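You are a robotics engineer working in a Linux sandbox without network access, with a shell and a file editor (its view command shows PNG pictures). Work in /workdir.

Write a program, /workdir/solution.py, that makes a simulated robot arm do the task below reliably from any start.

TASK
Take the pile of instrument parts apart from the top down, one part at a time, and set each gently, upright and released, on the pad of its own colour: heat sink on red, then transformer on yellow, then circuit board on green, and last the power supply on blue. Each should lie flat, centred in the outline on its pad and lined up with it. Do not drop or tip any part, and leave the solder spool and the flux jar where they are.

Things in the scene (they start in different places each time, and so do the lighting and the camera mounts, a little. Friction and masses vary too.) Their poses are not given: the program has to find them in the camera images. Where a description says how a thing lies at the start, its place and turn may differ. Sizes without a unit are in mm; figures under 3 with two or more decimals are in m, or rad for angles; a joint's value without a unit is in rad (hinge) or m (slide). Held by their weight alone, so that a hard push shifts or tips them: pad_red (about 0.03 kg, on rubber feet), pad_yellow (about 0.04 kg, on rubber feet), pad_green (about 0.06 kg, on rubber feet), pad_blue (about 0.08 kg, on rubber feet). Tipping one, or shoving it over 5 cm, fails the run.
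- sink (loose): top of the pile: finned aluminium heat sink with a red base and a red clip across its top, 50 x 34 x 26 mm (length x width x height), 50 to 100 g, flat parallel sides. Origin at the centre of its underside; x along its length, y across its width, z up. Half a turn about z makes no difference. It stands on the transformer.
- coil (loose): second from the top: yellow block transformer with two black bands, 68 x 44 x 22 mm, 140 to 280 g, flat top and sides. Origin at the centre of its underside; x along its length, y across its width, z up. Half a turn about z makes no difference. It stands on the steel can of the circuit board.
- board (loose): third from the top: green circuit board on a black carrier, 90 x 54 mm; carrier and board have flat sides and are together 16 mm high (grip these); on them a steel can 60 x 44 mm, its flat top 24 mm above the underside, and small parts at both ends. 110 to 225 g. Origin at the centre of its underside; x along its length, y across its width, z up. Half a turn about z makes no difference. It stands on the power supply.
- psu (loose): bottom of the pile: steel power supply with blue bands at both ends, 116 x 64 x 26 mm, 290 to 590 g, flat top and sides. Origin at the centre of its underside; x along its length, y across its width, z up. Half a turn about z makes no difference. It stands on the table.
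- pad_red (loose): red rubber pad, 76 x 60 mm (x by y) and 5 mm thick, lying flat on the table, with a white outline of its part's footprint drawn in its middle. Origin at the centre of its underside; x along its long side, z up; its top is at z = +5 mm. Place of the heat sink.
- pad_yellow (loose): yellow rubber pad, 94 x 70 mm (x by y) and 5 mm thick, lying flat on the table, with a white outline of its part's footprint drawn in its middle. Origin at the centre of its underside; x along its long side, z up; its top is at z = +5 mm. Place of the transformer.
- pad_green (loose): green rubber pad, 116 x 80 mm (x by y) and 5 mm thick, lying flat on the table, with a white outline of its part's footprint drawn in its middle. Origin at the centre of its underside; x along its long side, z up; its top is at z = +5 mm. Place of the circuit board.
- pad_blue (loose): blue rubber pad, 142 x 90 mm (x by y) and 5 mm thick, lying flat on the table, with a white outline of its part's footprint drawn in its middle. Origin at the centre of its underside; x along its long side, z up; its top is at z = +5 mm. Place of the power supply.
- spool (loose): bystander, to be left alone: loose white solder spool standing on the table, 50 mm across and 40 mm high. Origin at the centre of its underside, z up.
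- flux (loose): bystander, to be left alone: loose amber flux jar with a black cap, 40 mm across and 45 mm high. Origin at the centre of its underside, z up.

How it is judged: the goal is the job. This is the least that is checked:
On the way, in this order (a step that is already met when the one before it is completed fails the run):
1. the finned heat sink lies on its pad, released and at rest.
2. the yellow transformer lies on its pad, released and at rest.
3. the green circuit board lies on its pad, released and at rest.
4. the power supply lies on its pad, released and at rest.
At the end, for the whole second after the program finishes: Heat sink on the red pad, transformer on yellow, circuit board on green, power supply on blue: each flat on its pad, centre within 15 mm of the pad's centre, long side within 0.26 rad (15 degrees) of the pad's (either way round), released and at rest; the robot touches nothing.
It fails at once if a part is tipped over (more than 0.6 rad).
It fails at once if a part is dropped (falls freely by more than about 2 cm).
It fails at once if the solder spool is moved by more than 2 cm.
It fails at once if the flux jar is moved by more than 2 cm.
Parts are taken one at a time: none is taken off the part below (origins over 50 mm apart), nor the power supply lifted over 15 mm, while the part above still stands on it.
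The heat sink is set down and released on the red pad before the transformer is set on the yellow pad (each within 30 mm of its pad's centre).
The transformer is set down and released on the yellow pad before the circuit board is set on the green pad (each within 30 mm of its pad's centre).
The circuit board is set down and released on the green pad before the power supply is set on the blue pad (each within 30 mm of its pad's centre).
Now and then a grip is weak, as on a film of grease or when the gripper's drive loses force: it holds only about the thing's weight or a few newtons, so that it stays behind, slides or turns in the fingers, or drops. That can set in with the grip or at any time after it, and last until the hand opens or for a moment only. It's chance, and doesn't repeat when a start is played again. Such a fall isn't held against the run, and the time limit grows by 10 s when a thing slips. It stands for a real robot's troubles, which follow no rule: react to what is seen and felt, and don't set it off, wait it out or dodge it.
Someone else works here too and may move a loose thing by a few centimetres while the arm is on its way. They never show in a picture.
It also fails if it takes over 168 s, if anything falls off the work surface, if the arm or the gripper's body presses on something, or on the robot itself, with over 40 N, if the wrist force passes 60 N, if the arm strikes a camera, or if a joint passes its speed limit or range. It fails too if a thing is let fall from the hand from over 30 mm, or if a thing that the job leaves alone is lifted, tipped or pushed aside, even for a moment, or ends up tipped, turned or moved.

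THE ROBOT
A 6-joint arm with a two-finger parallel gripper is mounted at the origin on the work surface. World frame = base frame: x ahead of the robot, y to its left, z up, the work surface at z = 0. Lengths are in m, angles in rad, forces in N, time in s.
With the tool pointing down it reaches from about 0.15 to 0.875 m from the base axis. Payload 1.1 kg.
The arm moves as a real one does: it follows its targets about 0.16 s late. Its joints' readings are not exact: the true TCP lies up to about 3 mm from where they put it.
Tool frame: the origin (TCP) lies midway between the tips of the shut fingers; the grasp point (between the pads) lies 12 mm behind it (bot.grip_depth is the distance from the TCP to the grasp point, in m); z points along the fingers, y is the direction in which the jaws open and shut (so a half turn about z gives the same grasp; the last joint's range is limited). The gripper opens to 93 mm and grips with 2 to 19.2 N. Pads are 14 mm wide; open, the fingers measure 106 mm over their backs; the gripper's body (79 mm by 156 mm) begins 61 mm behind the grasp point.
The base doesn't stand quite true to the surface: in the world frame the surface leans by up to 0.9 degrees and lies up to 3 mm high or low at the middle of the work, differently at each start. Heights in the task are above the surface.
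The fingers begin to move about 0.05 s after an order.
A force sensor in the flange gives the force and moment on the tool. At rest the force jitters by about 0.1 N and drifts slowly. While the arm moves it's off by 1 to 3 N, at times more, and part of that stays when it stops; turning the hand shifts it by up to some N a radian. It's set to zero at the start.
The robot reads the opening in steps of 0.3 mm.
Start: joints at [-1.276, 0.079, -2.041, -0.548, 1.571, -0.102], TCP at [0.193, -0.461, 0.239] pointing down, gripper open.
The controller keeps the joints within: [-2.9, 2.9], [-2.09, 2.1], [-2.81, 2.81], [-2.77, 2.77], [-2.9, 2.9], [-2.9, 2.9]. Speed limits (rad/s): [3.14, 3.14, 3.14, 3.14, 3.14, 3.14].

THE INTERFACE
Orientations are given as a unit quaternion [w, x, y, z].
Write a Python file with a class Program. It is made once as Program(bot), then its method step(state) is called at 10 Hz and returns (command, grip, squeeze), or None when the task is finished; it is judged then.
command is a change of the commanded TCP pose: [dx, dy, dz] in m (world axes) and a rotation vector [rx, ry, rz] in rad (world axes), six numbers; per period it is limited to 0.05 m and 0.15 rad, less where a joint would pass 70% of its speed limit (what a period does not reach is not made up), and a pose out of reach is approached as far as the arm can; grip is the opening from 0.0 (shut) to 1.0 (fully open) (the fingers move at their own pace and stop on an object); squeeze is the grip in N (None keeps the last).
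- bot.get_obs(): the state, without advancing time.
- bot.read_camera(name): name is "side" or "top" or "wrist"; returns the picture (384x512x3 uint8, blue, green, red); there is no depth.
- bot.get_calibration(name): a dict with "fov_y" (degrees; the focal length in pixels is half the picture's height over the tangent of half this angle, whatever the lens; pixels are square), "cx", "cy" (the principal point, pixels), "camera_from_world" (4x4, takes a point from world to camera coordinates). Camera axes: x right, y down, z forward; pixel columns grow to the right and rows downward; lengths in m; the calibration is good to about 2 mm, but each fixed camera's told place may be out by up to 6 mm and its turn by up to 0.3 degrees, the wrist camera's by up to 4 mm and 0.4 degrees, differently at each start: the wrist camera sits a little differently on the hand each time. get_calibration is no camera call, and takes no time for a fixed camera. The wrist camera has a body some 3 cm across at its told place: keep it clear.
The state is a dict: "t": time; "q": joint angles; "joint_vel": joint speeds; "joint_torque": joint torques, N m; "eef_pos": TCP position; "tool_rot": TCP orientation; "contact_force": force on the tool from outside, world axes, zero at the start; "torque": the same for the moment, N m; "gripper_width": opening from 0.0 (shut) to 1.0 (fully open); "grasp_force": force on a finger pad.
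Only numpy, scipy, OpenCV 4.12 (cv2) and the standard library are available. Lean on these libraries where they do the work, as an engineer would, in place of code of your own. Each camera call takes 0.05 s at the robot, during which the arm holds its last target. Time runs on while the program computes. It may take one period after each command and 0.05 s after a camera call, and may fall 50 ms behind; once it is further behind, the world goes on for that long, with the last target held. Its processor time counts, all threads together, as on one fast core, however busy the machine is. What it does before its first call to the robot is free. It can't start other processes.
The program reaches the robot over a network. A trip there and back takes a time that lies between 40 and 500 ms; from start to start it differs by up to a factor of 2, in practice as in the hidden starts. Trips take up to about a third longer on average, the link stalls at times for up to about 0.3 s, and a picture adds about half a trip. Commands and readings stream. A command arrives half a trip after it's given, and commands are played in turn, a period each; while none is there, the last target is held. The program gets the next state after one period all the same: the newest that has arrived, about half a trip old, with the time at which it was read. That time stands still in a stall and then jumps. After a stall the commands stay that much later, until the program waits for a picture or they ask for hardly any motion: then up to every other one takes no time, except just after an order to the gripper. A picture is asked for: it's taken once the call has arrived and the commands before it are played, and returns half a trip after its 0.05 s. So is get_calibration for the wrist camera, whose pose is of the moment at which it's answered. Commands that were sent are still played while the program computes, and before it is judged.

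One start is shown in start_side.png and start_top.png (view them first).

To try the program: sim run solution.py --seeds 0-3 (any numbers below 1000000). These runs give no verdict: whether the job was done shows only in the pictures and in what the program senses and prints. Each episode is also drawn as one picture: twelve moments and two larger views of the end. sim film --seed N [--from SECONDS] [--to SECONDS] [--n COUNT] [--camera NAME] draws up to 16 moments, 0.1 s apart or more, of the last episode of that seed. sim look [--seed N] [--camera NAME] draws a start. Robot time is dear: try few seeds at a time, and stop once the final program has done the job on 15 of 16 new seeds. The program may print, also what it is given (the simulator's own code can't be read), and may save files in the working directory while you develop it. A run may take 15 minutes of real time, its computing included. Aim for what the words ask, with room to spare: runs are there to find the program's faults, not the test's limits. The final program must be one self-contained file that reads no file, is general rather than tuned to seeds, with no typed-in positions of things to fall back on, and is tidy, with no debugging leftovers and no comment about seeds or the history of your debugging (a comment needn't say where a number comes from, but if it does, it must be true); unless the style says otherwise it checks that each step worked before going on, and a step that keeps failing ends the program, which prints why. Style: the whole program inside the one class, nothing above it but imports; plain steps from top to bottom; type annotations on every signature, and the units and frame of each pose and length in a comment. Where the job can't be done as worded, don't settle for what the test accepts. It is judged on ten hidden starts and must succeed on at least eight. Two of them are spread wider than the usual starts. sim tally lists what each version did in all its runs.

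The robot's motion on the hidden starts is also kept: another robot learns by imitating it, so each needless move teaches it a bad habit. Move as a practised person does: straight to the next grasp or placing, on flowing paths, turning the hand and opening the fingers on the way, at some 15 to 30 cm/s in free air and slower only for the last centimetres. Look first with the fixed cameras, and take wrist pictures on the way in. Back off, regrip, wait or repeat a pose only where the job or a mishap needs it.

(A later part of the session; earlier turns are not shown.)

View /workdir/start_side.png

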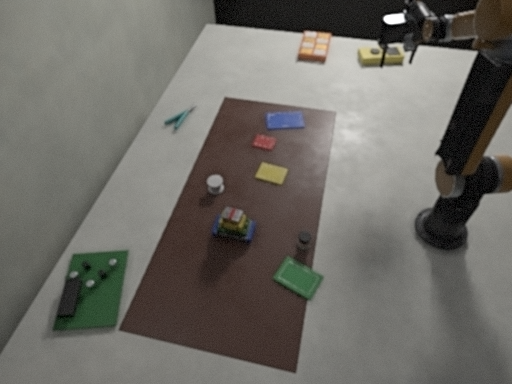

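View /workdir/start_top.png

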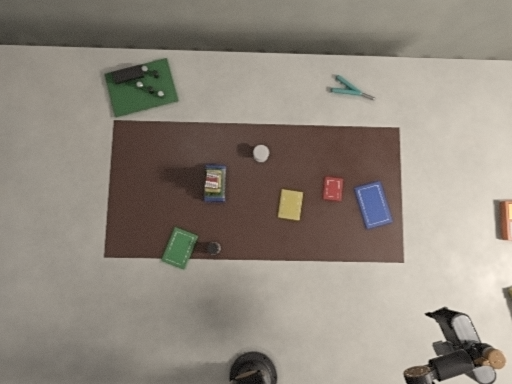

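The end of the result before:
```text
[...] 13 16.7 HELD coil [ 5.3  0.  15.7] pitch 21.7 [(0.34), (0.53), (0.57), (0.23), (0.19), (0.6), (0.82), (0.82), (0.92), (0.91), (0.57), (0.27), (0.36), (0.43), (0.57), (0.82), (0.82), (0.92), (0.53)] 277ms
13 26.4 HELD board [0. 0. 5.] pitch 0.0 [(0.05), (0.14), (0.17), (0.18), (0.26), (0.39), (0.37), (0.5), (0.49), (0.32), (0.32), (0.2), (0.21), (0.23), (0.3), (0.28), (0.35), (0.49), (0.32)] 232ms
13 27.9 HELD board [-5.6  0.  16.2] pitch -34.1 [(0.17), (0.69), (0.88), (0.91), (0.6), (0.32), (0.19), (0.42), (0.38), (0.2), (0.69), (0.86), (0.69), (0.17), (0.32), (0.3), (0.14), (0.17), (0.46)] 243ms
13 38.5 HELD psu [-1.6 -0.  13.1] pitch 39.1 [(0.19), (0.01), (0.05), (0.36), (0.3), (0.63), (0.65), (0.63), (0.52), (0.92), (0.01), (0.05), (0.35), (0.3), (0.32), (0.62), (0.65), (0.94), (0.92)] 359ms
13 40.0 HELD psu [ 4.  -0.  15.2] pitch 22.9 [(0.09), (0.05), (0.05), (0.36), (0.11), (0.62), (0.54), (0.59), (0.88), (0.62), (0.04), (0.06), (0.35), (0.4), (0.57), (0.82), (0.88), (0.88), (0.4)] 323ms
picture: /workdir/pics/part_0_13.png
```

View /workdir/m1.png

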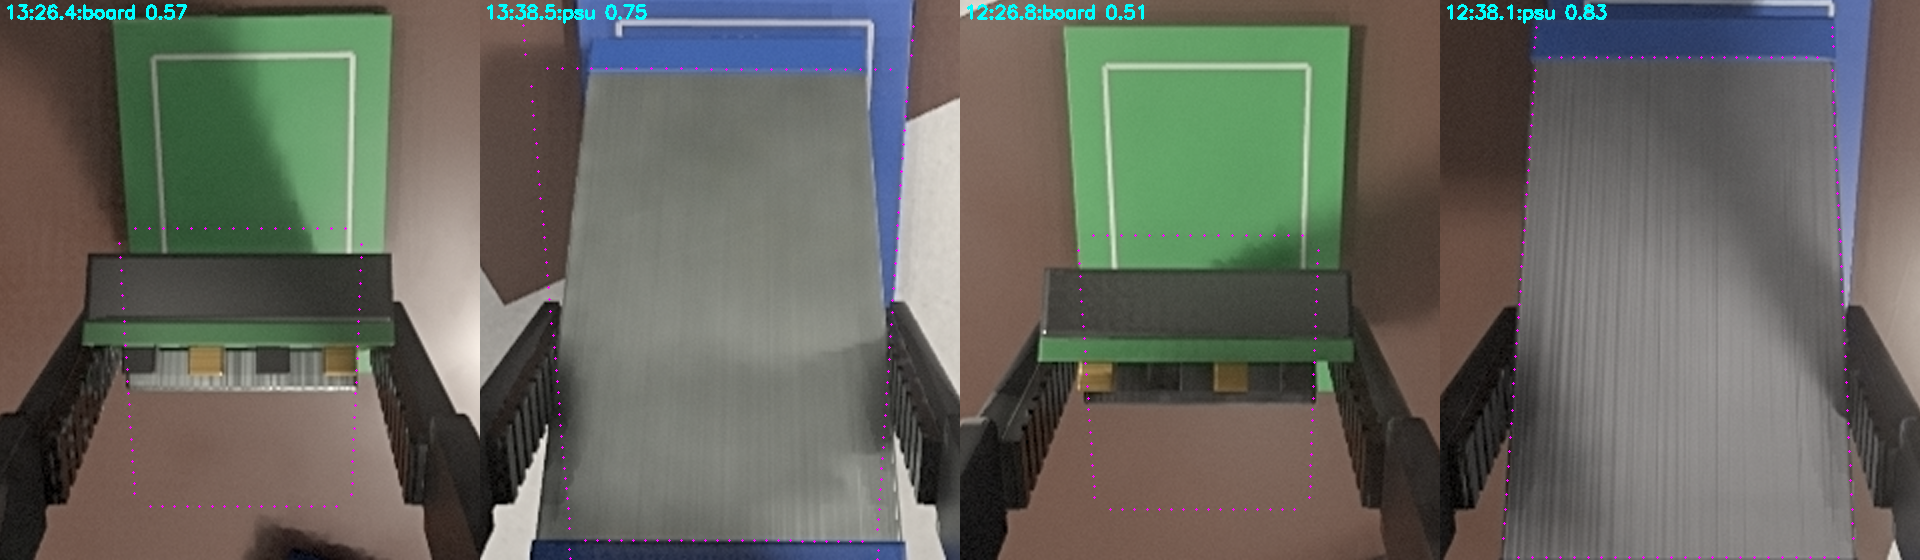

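```bash
cd /workdir; cat solution.py
```

```text
from collections import deque
from itertools import product
from typing import Any, Callable, Generator, NamedTuple, Sequence

import cv2
import numpy as np
from scipy.interpolate import PchipInterpolator
from scipy.optimize import least_squares
from scipy.spatial.transform import Rotation


class Program:
    """Takes the pile apart from the top down and sets each part on the pad of its colour.

    The top camera gives rough places. A wrist picture on the way in gives the exact one, by
    fitting the thing's edges. Moves are overlapping smooth strokes, so corners are rounded.

    Lengths are in m and angles in rad unless a comment says otherwise. A "pose" is a 4x4 matrix
    from a thing's own frame to the world frame. An "aim" is a TCP pose in the world frame as
    (x, y, z, tilt about x, tilt about y, yaw), the tool pointing straight down at zero tilt.
    """

    class Mishap(Exception):
        """A step did not work."""

    class Model(NamedTuple):
        points: np.ndarray  # Nx3 points on a thing's edges, m, its own frame
        along: np.ndarray  # Nx3 unit directions of the edges, its own frame
        tints: np.ndarray  # N names in TINTS: the tint is stronger to the left of the edge
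        drops: np.ndarray  # N depths, m, to which the tint runs on down the side below the edge

    class View(NamedTuple):
        image: np.ndarray  # blue, green, red, as floats
        clear: np.ndarray  # 1 where nothing known is in the way, else 0
        projection: np.ndarray  # 3x4, world frame (m) to pixels
        eye: np.ndarray  # camera position, m, world frame
        tool: np.ndarray  # TCP pose when the picture was taken

    class Fit(NamedTuple):
        pose: np.ndarray  # of the thing
        match: float  # share of its edge points in view that were found in the picture
        doubt: float  # standard deviation of its position along the surface, m

    Steps = Generator[None, None, Any]  # yields once per control period

    PARTS = ("sink", "coil", "board", "psu")  # top down
    PAD = {"sink": "pad_red", "coil": "pad_yellow", "board": "pad_green", "psu": "pad_blue"}
    SIZE = {  # length, width, height, m, own frame
        "sink": (0.050, 0.034, 0.026), "pad_red": (0.076, 0.060, 0.005),
        "coil": (0.068, 0.044, 0.022), "pad_yellow": (0.094, 0.070, 0.005),
        "board": (0.090, 0.054, 0.024), "pad_green": (0.116, 0.080, 0.005),
        "psu": (0.116, 0.064, 0.026), "pad_blue": (0.142, 0.090, 0.005),
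    }
    TINTS = {  # weights of blue, green and red
        "light": (0.33, 0.34, 0.33), "red": (0.0, -1.0, 1.0), "yellow": (-1.0, 0.75, 0.25),
        "green": (-0.4, 1.0, -0.6), "blue": (1.0, -0.3, -0.7),
        "steel_on_green": (0.6, -0.6, 0.7), "steel_on_blue": (-0.6, 0.4, 0.9),
        "steel_on_any": (-0.6, 0.4, 0.9),  # this one may be stronger on either side of an edge
    }

    PERIOD = 0.1  # s
    EXPOSURE = 0.05  # s
    SPEED = 0.28  # m/s, in free air
    TURN_SPEED = 1.2  # rad/s
    WRIST_RANGE = 2.55  # rad, hand's yaw either side of the direction from the base to the TCP
    FULL_OPENING = 0.093  # m
    SQUEEZE = 19.2  # N
    FINGER_ROOM = 0.010  # m, between each open finger and the part
    TIP_HEIGHT = 0.005  # m, of the fingertips above a gripped part's underside
    SAFE_HEIGHT = 0.075  # m above the surface: clear of the spool, the jar and placed parts
    BUMP_FORCE = 7.0  # N, upward: stops a descent
    TOUCH_FORCE = 2.0  # N, upward: the part has met its pad
    PLACED_WITHIN = (0.005, 0.06)  # m and rad, between a placed part and its pad
    ATTEMPTS = 6  # for each part
    NEAR_TURNS = np.radians(range(-18, 19, 6))
    ALL_TURNS = np.radians(range(0, 180, 6))
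    LEVEL_SLACK = (0.01, 0.01, 0.02, 0, 0, 0.1)  # m and rad, see refine
    TILTED_SLACK = (0.01, 0.01, 0.02, 0.2, 0.2, 0.1)
    MIN_MATCH = 0.45
    SURE_MATCH = 0.6

    def __init__(self, bot: Any) -> None:
        self.bot = bot
        self.models = self.build_models()
        self.poses: dict[str, np.ndarray] = {}  # latest known pose of each part and pad
        self.surface = 0.0  # height of the surface where last measured, m, world frame
        self.pile = list(self.PARTS)  # parts that are still where they were stacked
        self.knocked: set[str] = set()  # placed parts that a falling one may have hit
        self.held: np.ndarray | None = None  # pose of the gripped part in the tool frame
        self.held_part = ""
        self.opening = self.FULL_OPENING  # as ordered, m
        self.plan = np.zeros((0, 6))  # changes of aim for the coming periods
        self.states = deque([bot.get_obs()], maxlen=4)
        self.aim = self.aim_of(self.tool_pose(self.states[-1]))  # as commanded so far
        self.wrist_lens = bot.get_calibration("wrist")
        self.wrist_mount = (np.linalg.inv(self.tool_pose(bot.get_obs()))  # camera in tool frame
                            @ np.linalg.inv(self.wrist_lens["camera_from_world"]))
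        self.picture_time = np.inf  # shortest camera call so far, s
        self.steps = self.job()

    def step(self, state: dict[str, Any]) -> tuple[np.ndarray, float, float] | None:
        self.note(state)
        try:
            next(self.steps)
        except StopIteration:
            return None
        before = self.pose_of(self.aim)
        self.aim = self.aim + self.plan[:1].sum(axis=0)
        self.plan = self.plan[1:]
        after = self.pose_of(self.aim)
        turn = Rotation.from_matrix(after[:3, :3] @ before[:3, :3].T).as_rotvec()
        command = np.r_[after[:3, 3] - before[:3, 3], turn]  # m and rad, world axes
        return command, self.opening / self.FULL_OPENING, self.SQUEEZE

    # ---------------------------------------------------------------- the job

    def job(self) -> Steps:
        try:
            self.calibrate_wrist()
            self.survey()
            for part in self.PARTS:
                yield from self.move_part(part)
            for part in self.PARTS:
                if part in self.knocked:
                    yield from self.move_part(part, astray=True)
        except self.Mishap as mishap:
            print(f"Stopping: {mishap}")
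        else:
            print("All four parts lie on their pads.")
        yield from self.follow()

    def survey(self) -> None:
        """Finds the pile and the pads in the top camera, anywhere in reach ahead of the robot."""
        lens = self.bot.get_calibration("top")
        view = self.make_view(self.take_picture("top")[0], lens,
                              np.linalg.inv(lens["camera_from_world"]), np.eye(4))
        middle, reach = self.shift((0.46, 0, 0)), (0.34, 0.68)  # of the area searched, m
        for name in ("pad_blue", "pad_green", "pad_red", "pad_yellow", "pile"):
            rough, score = self.search(view, name, middle, reach, np.radians(range(0, 180, 15)), 0.005, 12)
            if score < 0.1:
                raise self.Mishap(f"the top camera does not show the {name}")
            self.poses[name], _ = self.search(view, name, rough, (0.01, 0.01),
                                              np.radians(range(-10, 11, 2)), 0.002)
            if name != "pile":
                view = self.hide_part(view, name, self.poses[name])
        self.restack(self.poses.pop("pile"))

    def calibrate_wrist(self) -> None:
        """Corrects the wrist camera's told mount by where it sees the open fingers."""
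        view = self.wrist_view()
        told = view.tool @ self.shift(rotation=(np.pi, 0, 0))
        fit = self.refine(view, "fingers", told, (0.004, 0.004, 0.004, 0, 0, 0.005), (0.006, 0.003, 0.001))
        if fit.match < 0.6:
            print("The fingers are not clear in the wrist picture; keeping the told mount.")
            return
        self.wrist_mount = (np.linalg.inv(view.tool) @ told @ np.linalg.inv(fit.pose)
                            @ view.tool @ self.wrist_mount)

    def move_part(self, part: str, astray: bool = False) -> Steps:
        """Brings a part to its pad. Astray, as after a mishap, it may lie anywhere near, any way round."""
        for attempt in range(self.ATTEMPTS):
            try:
                if self.held is None:
                    view = yield from self.approach_part(part, astray)
                    if astray and self.lies_on_pad(view, part):
                        self.rise()
                        return
                    yield from self.grasp(part)
                yield from self.approach_pad(part)
                yield from self.set_down(part)
                yield from self.release(part)
                return
            except self.Mishap as mishap:
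                print(f"{part}, attempt {attempt + 1}: {mishap}")
                astray = True
                self.halt()
                self.rise()
        raise self.Mishap(f"the {part} is not on its pad after {self.ATTEMPTS} attempts")

    def approach_part(self, part: str, astray: bool) -> Steps:
        """Goes over the part and locates it, from higher up if need be; returns the picture."""
        self.open_for(part)
        for higher, reach in ((0, 0.10), (0.12, 0.20)) if astray else ((0, 0.055), (0.08, 0.13)):  # m
            hover = self.level_aim(self.poses[part])
            hover[2] = max(self.top_of(part) + 0.045, self.clear_height() + 0.04 * astray) + higher
            view = yield from self.travel_and_look(hover)
            pose = self.locate_part(view, part, reach, astray or higher > 0)
            if pose is None:
                continue
            self.poses[part] = pose
            if part in self.pile:
                self.pile.remove(part)
                below = sum(self.SIZE[name][2] for name in self.pile)  # m
                self.restack(pose @ self.shift((0, 0, -below)))
            return view
        raise self.Mishap("the wrist camera does not show it")

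    def grasp(self, part: str) -> Steps:
        """Closes across the middle of the part; grips afresh if the grip feels weak."""
        grip = self.shift((0, 0, self.TIP_HEIGHT), (np.pi, 0, 0))  # TCP in the part's frame
        self.go_down(self.nearest_turn(self.aim_of(self.poses[part] @ grip)))
        if (yield from self.feel(linger=2)):
            raise self.Mishap("the fingers met something on the way down")
        for _ in range(2):
            self.opening = 0.0
            firm = yield from self.wait_for(lambda: self.states[-1]["grasp_force"] > 0.6 * self.SQUEEZE)
            if firm and abs(self.gap() - self.SIZE[part][1]) < 0.003:
                self.held, self.held_part = np.linalg.inv(grip), part
                self.aim[:3] = self.states[-1]["eef_pos"]
                return
            yield from self.let_go(part)
        raise self.Mishap("the fingers got no firm grip on it")

    def approach_pad(self, part: str) -> Steps:
        """Carries the part over its pad, then locates the part in the hand and the pad past it."""
        pad = self.PAD[part]
        for back, higher, reach in ((0.005, 0, 0.055), (0.07, 0.05, 0.11)):  # m
            hover = self.level_aim(self.poses[pad])
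            hover[:2] -= back * self.pose_of(hover)[:2, 0]
            hover[2] = self.clear_height() + self.held[2, 3] + higher
            view = yield from self.travel_and_look(hover)
            self.held = self.locate_held(view, part)
            pose = self.locate_pad(self.hide_part(view, part, view.tool @ self.held), pad, reach)
            if pose is not None:
                self.poses[pad] = pose
                return
        raise self.Mishap(f"the wrist camera does not show {pad}")

    def set_down(self, part: str) -> Steps:
        """Lowers the part onto the middle of its pad until the pad is felt."""
        pad = self.PAD[part]
        place = self.poses[pad] @ self.shift((0, 0, self.SIZE[pad][2]))
        if place[:3, 0] @ self.pose_of(self.aim)[:3, 0] < 0:
            place = place @ self.shift(rotation=(0, 0, np.pi))
        goal = self.aim_of(place @ np.linalg.inv(self.held))
        goal[5] = np.unwrap([self.aim[5], goal[5]])[1]
        self.go_down(goal)
        self.plan = np.vstack([self.plan, np.tile((0, 0, -0.0008, 0, 0, 0), (14, 1))])
        if not (yield from self.feel(linger=3, touch_height=goal[2] + 0.004)):
            raise self.Mishap("the pad was not felt")
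        early = self.states[-1]["eef_pos"][2] - goal[2]  # m
        if early > self.SIZE[part][2] - self.TIP_HEIGHT:
            raise self.Mishap("it met something above the pad")
        self.poses[part] = place

    def release(self, part: str) -> Steps:
        """Lets go, and checks the part against its pad while the hand rises."""
        yield from self.let_go(part)
        view = self.wrist_view()
        self.rise()
        yield
        pose = self.locate(view, part, [self.poses[part]], 0.015, (0,), self.LEVEL_SLACK)
        if pose is None:
            raise self.Mishap("it is not where it was set down")
        self.poses[part] = pose
        yield
        if not self.lies_on_pad(view, part):
            raise self.Mishap("it does not lie in the outline on its pad")

    def lies_on_pad(self, view: View, part: str) -> bool:
        """Whether the part, as just located, lies flat, centred and lined up on its pad."""
        pad = self.PAD[part]
        if np.linalg.norm((self.poses[part] - self.poses[pad])[:2, 3]) > 0.03:
            return False
        pose = self.locate_pad(self.hide_part(view, part, self.poses[part]), pad, 0.055)
        if pose is None:
            return False
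        self.poses[pad] = pose
        on_pad = np.linalg.solve(self.poses[pad], self.poses[part])  # pad's frame
        return (np.linalg.norm(on_pad[:2, 3]) < self.PLACED_WITHIN[0]
                and abs(on_pad[1, 0]) < self.PLACED_WITHIN[1] and on_pad[2, 2] > np.cos(0.1))

    def restack(self, foot: np.ndarray) -> None:
        """Expects the rest of the pile to stand on the given pose on the surface."""
        self.surface = foot[2, 3]
        for part in reversed(self.pile):
            self.poses[part] = foot
            foot = foot @ self.shift((0, 0, self.SIZE[part][2]))

    # ---------------------------------------------------------------- moving

    def stroke(self, change: np.ndarray, delay: int = 0, push: float = 0.6) -> int:
        """Adds a smooth change of aim to the plan, delay periods from now; returns when it ends.

        push is the mean acceleration while it speeds up and slows down, m/s^2.
        """
        length = max(np.linalg.norm(change[:3]),  # m, a turn counted by the time that it takes
                     np.linalg.norm(change[3:]) * self.SPEED / self.TURN_SPEED, 0.002)
        ramp = min(self.SPEED / push, np.sqrt(length / push))  # s
        count = int(np.ceil((length / (push * ramp) + ramp) / self.PERIOD))
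        times = (np.arange(count) + 0.5) * self.PERIOD
        shares = np.sin(np.pi / 2 * np.minimum(np.minimum(times, times[::-1]) / ramp, 1)) ** 2
        end = delay + count
        self.plan = np.pad(self.plan, ((0, max(end - len(self.plan), 0)), (0, 0)))
< truncated lines 295-445 >
...      and np.linalg.norm((self.poses[other] - pose)[:2, 3]) < reach]

    def support_heights(self, part: str, pose: np.ndarray, reach: float) -> np.ndarray:
        """The heights (m, world frame) of what a part may have landed on within reach (m) of a pose."""
        return np.array([self.surface, *map(self.top_of, self.neighbours(part, pose, reach))])

    def top_of(self, part: str) -> float:
        """The height of a part's top, m, world frame."""
        return self.poses[part][2, 3] + self.SIZE[part][2]

    def locate_held(self, view: View, part: str) -> np.ndarray:
        """The held part's pose in the tool frame: it may have slid or swung between the pads."""
        view = self.hide_fingers(view, self.gap())
        fit = self.refine(view, part, view.tool @ self.held, (0.002, 0, 0.002, 0, 0, 0))
        if fit.match < self.SURE_MATCH:
            upright = view.tool @ self.shift((self.held[0, 3], 0, self.held[2, 3]), (np.pi, 0, 0))
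            for slid, swung in product((0.002, 0.012), np.linspace(-0.8, 0.8, 9)):  # m and rad
                guess = upright @ self.shift((0, 0, -slid), (0, swung, 0))
                start, _ = self.search(view, part, guess, (0.025, 0), (0,), 0.0015)
                other = self.refine(view, part, start, (0.01, 0, 0.01, 0, 0.15, 0))
                if other.match > max(fit.match + 0.15, self.SURE_MATCH):
                    fit = other
        return np.linalg.solve(view.tool, fit.pose) if fit.match > self.MIN_MATCH else self.held

    def locate_pad(self, view: View, pad: str, reach: float) -> np.ndarray | None:
        """The pose of a pad within reach (m) of where it is expected."""
        turns = self.NEAR_TURNS if reach < 0.1 else self.ALL_TURNS
        return self.locate(view, pad, [self.poses[pad]], reach, turns, self.LEVEL_SLACK)

    def locate(self, view: View, name: str, guesses: list[np.ndarray], reach: float,
               turns: Sequence[float], slack: Sequence[float],
               least: float = MIN_MATCH) -> np.ndarray | None:
        """The pose that fits a wrist picture best near any of the guessed poses, if it fits well."""
        view = self.hide_fingers(view, self.gap())
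        cell = 0.0015 if name == "sink" else 0.002  # m, finer than the fins
        starts = [self.search(view, name, guess, (reach, reach), turns, cell)[0] for guess in guesses]
        fit = max((self.refine(view, name, start, slack) for start in (guesses[0], *starts)),
                  key=lambda fit: fit.match * (fit.doubt < 0.0015))
        return fit.pose if fit.match > least and fit.doubt < 0.0015 else None

    # ---------------------------------------------------------------- seeing

    def build_models(self) -> dict[str, Model]:
        """Edge models. An edge is (tint, start, end, drop), in mm in the thing's own frame."""
        def across(tint: str, x: float, half: float, z: float, drop: float = 0) -> tuple:
            return tint, (x, 0, z), (x, half, z), drop

        def lengthwise(tint: str, y: float, x0: float, x1: float, z: float,
                       drop: float = 0) -> tuple:
            return tint, (x1, y, z), (x0, y, z), drop

        def flipped(edge: tuple) -> tuple:
            return edge[0], edge[2], edge[1], edge[3]

        # One quarter of each thing. The tint is stronger inside the edge; if flipped, outside.
        fins = (3.15, 9.45, 15.75)
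        edges = {
            "sink": [across("red", 6.3, 16, 26), lengthwise("red", 17, 0, 5, 26)]
            + [lengthwise("light", y + 1.3, 8, 24, 26) for y in fins]
            + [flipped(lengthwise("light", y - 1.3, 8, 24, 26)) for y in fins]
            + [("light", (25, y - 1, 26), (25, y + 1, 26), 0) for y in fins],
            "coil": [across("light", 20.8, 20, 22), flipped(across("light", 24.5, 20, 22)),
                     lengthwise("yellow", 22, 0, 19, 22, 22)]
            + 4 * [flipped(lengthwise("light", 22, 21.6, 23.6, 22, 22))],
            "board": [across("steel_on_green", 29.7, 20, 24),
                      lengthwise("steel_on_green", 21.7, 0, 28, 24)],
            "psu": 2 * [across("steel_on_blue", 48.8, 30, 26)]
            + [lengthwise("steel_on_any", 31.7, 0, 47, 26), lengthwise("blue", 32.1, 50, 57, 26, 26)],
            "pile": [flipped(across("blue", 49, 30, 26)), across("blue", 58, 30, 26),
                     lengthwise("blue", 32, 50, 57, 26), across("green", 45, 25, 42),
                     lengthwise("green", 27, 0, 43, 42), across("yellow", 34, 20, 72),
                     lengthwise("yellow", 22, 0, 32, 72), across("red", 6, 16, 98)],
        }
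        for part, pad in self.PAD.items():
            tint = pad.removeprefix("pad_")
            x, y, _ = 500 * np.array(self.SIZE[pad])
            u, v, _ = 500 * np.array(self.SIZE[part]) + 2  # middle of the white outline
            edges[pad] = [across(tint, x, y - 2, 5, 2), lengthwise(tint, y, 0, x - 2, 5, 2),
                          across(tint, u - 1, v - 2, 5), lengthwise(tint, v - 1, 0, u - 2, 5),
                          flipped(across(tint, u + 1, v - 2, 5)),
                          flipped(lengthwise(tint, v + 1, 0, u - 2, 5))]
        quarters = ((1, 1, 1), (-1, 1, 1), (1, -1, 1), (-1, -1, 1))
        models = {name: self.sample_edges(found, quarters) for name, found in edges.items()}
        # One open finger's silhouette, in the tool frame turned over so that z points up.
        finger = [("light", (5.8, 46.5, 1.8), (-5.2, 46.5, 1.8), 0),
                  ("light", (7.3, 52, 1.8), (7.3, 49.5, 1.8), 0),
                  ("light", (7.3, 53.5, 35.8), (7.3, 52.8, 4.8), 0),
                  ("light", (-6.7, 46.5, 4.8), (-6.7, 46.5, 34.8), 0)]
        return models | {"fingers": self.sample_edges(finger, ((1, 1, 1), (1, -1, 1)))}

    def sample_edges(self, edges: list[tuple], mirrors: Sequence[tuple]) -> Model:
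        """Spreads points along the edges (mm, own frame) and along their mirror images."""
        rows = []
        for tint, start, end, drop in edges:
            length = np.linalg.norm(np.subtract(end, start))
            count = max(2, round(length / 2.5))
            for mirror in np.array(mirrors):
                along = np.subtract(end, start) * mirror * mirror.prod() / length
                for point in np.linspace(start, end, 2 * count + 1)[1::2] * mirror:
                    rows.append((point / 1000, along, tint, drop / 1000))
        return self.Model(*map(np.array, zip(*rows)))

    def make_view(self, image: np.ndarray, lens: dict[str, Any], camera: np.ndarray,
                  tool: np.ndarray) -> View:
        """A picture with its geometry; camera and tool are poses."""
        focal = image.shape[0] / 2 / np.tan(np.radians(lens["fov_y"]) / 2)  # pixels
        matrix = np.array([[focal, 0, lens["cx"]], [0, focal, lens["cy"]], [0, 0, 1]])
        return self.View(image.astype(np.float32), np.ones(image.shape[:2], np.float32),
                         matrix @ np.linalg.inv(camera)[:3], camera[:3, 3], tool)

    def hide(self, view: View, pose: np.ndarray, low: Sequence[float],
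             high: Sequence[float]) -> View:
        """The view without what a box covers (corners low and high, m, in the pose's frame)."""
        corners = np.array(np.meshgrid(*zip(low, high))).reshape(3, -1).T
        outline = cv2.convexHull(self.project(view, pose, corners).round().astype(np.int32))
        clear = cv2.fillConvexPoly(view.clear.copy(), outline, 0)
        return view._replace(clear=cv2.polylines(clear, [outline], True, 0, 5))

    def hide_part(self, view: View, part: str, pose: np.ndarray) -> View:
        length, width, height = self.SIZE[part]
        return self.hide(view, pose, (-length / 2, -width / 2, 0), (length / 2, width / 2, height))

    def hide_fingers(self, view: View, opening: float) -> View:
        for side in (-1, 1):  # boxes in m, tool frame: the blade and the knuckle behind it
            inner = side * opening / 2
            view = self.hide(view, view.tool, (-0.007, inner, -0.04), (0.008, inner + side * 0.007, 0))
            view = self.hide(view, view.tool, (-0.012, inner, -0.08), (0.012, inner + side * 0.016, -0.036))
        return view

    def search(self, view: View, name: str, guess: np.ndarray, reach: tuple[float, float],
               turns: Sequence[float], cell: float, sharp: float = 30) -> tuple[np.ndarray, float]:
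        """The best pose on a grid, and its score from 0 to 1.

        The grid lies in the guessed pose's xy plane, out to reach (m, along x and y) in steps of
        cell (m), and is tried at each of the turns (rad) about the guess's z axis.
        Edges steeper than sharp (picture levels per cell) all count much the same.
        """
        model = self.models[name]
        radius = int(np.linalg.norm(model.points[:, :2], axis=1).max() / cell) + 2  # cells
        half = np.ceil(np.divide(reach, cell)).astype(int)  # cells
        size = tuple(2 * (half + radius) + 1)
        corner = -(half + radius) * cell  # m, guess's frame
        layers = []
        for tint, height in set(zip(model.tints, model.points[:, 2])):
            plane = np.array([[cell, 0, corner[0]], [0, cell, corner[1]], [0, 0, height], [0, 0, 1]])
            warp = dict(M=view.projection @ guess @ plane, dsize=size,
                        flags=cv2.WARP_INVERSE_MAP | cv2.INTER_LINEAR)
            strength = cv2.warpPerspective(view.image, **warp, borderMode=cv2.BORDER_REPLICATE)
            strength = cv2.GaussianBlur(strength @ np.float32(self.TINTS[tint]), (0, 0), 0.6)
            dx, dy = (cv2.Sobel(strength, -1, i, 1 - i, scale=1 / 8) for i in (1, 0))
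            gain = cv2.erode(cv2.warpPerspective(view.clear, **warp), None) / np.sqrt(dx ** 2 + dy ** 2 + sharp ** 2)
            layers.append((tint, cv2.merge([dx * gain, dy * gain]),
                           (model.tints == tint) & (model.points[:, 2] == height)))
        best = (guess, -np.inf)
        for turn in turns:
            spin = self.shift(rotation=(0, 0, turn))[:2, :2]
            cells = np.rint(model.points[:, :2] @ spin.T / cell).astype(int) + radius
            left = model.along[:, :2] @ spin.T @ [[0, 1], [-1, 0]]
            scores = 0
            for tint, slopes, chosen in layers:
                kernel = np.zeros((2 * radius + 1, 2 * radius + 1, 2), np.float32)
                np.add.at(kernel, (cells[chosen, 1], cells[chosen, 0]), left[chosen])
                agreement = cv2.matchTemplate(slopes, kernel, cv2.TM_CCORR)
                scores = scores + (np.abs(agreement) if tint == "steel_on_any" else agreement)
            _, score, _, place = cv2.minMaxLoc(scores / len(cells))
            if score > best[1]:
                best = guess @ self.shift((*((place - half) * cell), 0), (0, 0, turn)), score
        return best

    def refine(self, view: View, name: str, start: np.ndarray, slack: Sequence[float],
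               ranges: Sequence[float] = (0.004, 0.002, 0.001)) -> Fit:
        """Pulls the model's edges onto those in the picture, looking ranges (m) to each side.

        slack is how far the pose may be off: x, y, z (m) and turns about them (rad), own frame.
        """
        model = self.models[name]
        weights = np.float32([self.TINTS[tint] for tint in model.tints])
        outward = np.cross(model.along, (0, 0, 1))
        outward *= np.sign((outward * model.points).sum(axis=1, keepdims=True))
        eye = np.linalg.solve(start, np.r_[view.eye, 1])[:3]  # m, own frame
        side_seen = ((eye - model.points) * outward).sum(axis=1) > 0
        points = model.points - np.outer(side_seen * model.drops, (0, 0, 1))
        rows = np.arange(len(points))

        def moved(change: np.ndarray) -> np.ndarray:
            return start @ self.shift(*np.reshape(change * slack, (2, 3)))

        def misfit(change: np.ndarray) -> np.ndarray:
            gaps = ((self.project(view, moved(change), points) - seen) * normals).sum(axis=1)
            return np.r_[gaps[found], change]  # pixels, then shares of the slack

        change = np.zeros(6)
        for distance in ranges:
            pixels = self.project(view, moved(change), points)
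            tangents = self.project(view, moved(change), points + 0.001 * model.along) - pixels
            normals = tangents @ [[0, -1], [1, 0]] / np.linalg.norm(tangents, axis=1, keepdims=True)
            span = max(2, round(distance / 0.001 * np.linalg.norm(tangents, axis=1).mean()))  # pixels
            offsets = np.arange(-span - 1, span + 1.1, 0.5)
            lines = np.float32(pixels[:, None] + offsets[:, None] * normals[:, None])
            profile = np.einsum("nkc,nc->nk", cv2.remap(view.image, lines, None, cv2.INTER_CUBIC), weights)
            visible = cv2.remap(view.clear, lines, None, cv2.INTER_NEAREST).min(axis=1) > 0
            slope = (profile[:, 4:] - profile[:, :-4]) / 2  # per pixel
            slope = np.where(model.tints[:, None] == "steel_on_any", np.abs(slope), slope)
            peak = slope[:, 1:-1].argmax(axis=1) + 1
            before, top, after = (slope[rows, peak + i] for i in (-1, 0, 1))
            found = visible & (top > 5) & (top >= before) & (top >= after)
            between = (after - before) / np.maximum(4 * top - 2 * before - 2 * after, 1e-6)
            seen = pixels + normals * (offsets[peak + 2] + 0.5 * between)[:, None]
            result = least_squares(misfit, change, loss="cauchy", f_scale=0.7, max_nfev=6)
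            change = result.x
        spread = np.sqrt(np.diag(np.linalg.pinv(result.jac.T @ result.jac))) * slack
        matched = np.count_nonzero(np.abs(result.fun[:-6]) < 1)
        return self.Fit(moved(change), matched / max(np.count_nonzero(visible), 40), spread[:2].max())

    # ---------------------------------------------------------------- geometry

    @staticmethod
    def project(view: View, pose: np.ndarray, points: np.ndarray) -> np.ndarray:
        """Pixels of points given in m in the pose's frame."""
        return cv2.perspectiveTransform(points[None], view.projection @ pose)[0]

    @staticmethod
    def shift(position: Sequence[float] = (0, 0, 0),
              rotation: Sequence[float] = (0, 0, 0)) -> np.ndarray:
        """A 4x4 transform from a position (m) and a rotation vector (rad)."""
        matrix = np.eye(4)
        matrix[:3, :3] = cv2.Rodrigues(np.array(rotation, float))[0]
        matrix[:3, 3] = position
        return matrix

    def tool_pose(self, state: dict[str, Any]) -> np.ndarray:
        turn = Rotation.from_quat(state["tool_rot"], scalar_first=True)
        return self.shift(state["eef_pos"], turn.as_rotvec())

    def pose_of(self, aim: np.ndarray) -> np.ndarray:
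        turn = Rotation.from_euler("XYZ", aim[3:]) * Rotation.from_euler("x", np.pi)
        return self.shift(aim[:3], turn.as_rotvec())

    @staticmethod
    def aim_of(pose: np.ndarray) -> np.ndarray:
        turn = Rotation.from_matrix(pose[:3, :3]) * Rotation.from_euler("x", np.pi)
        return np.r_[pose[:3, 3], turn.as_euler("XYZ")]
```

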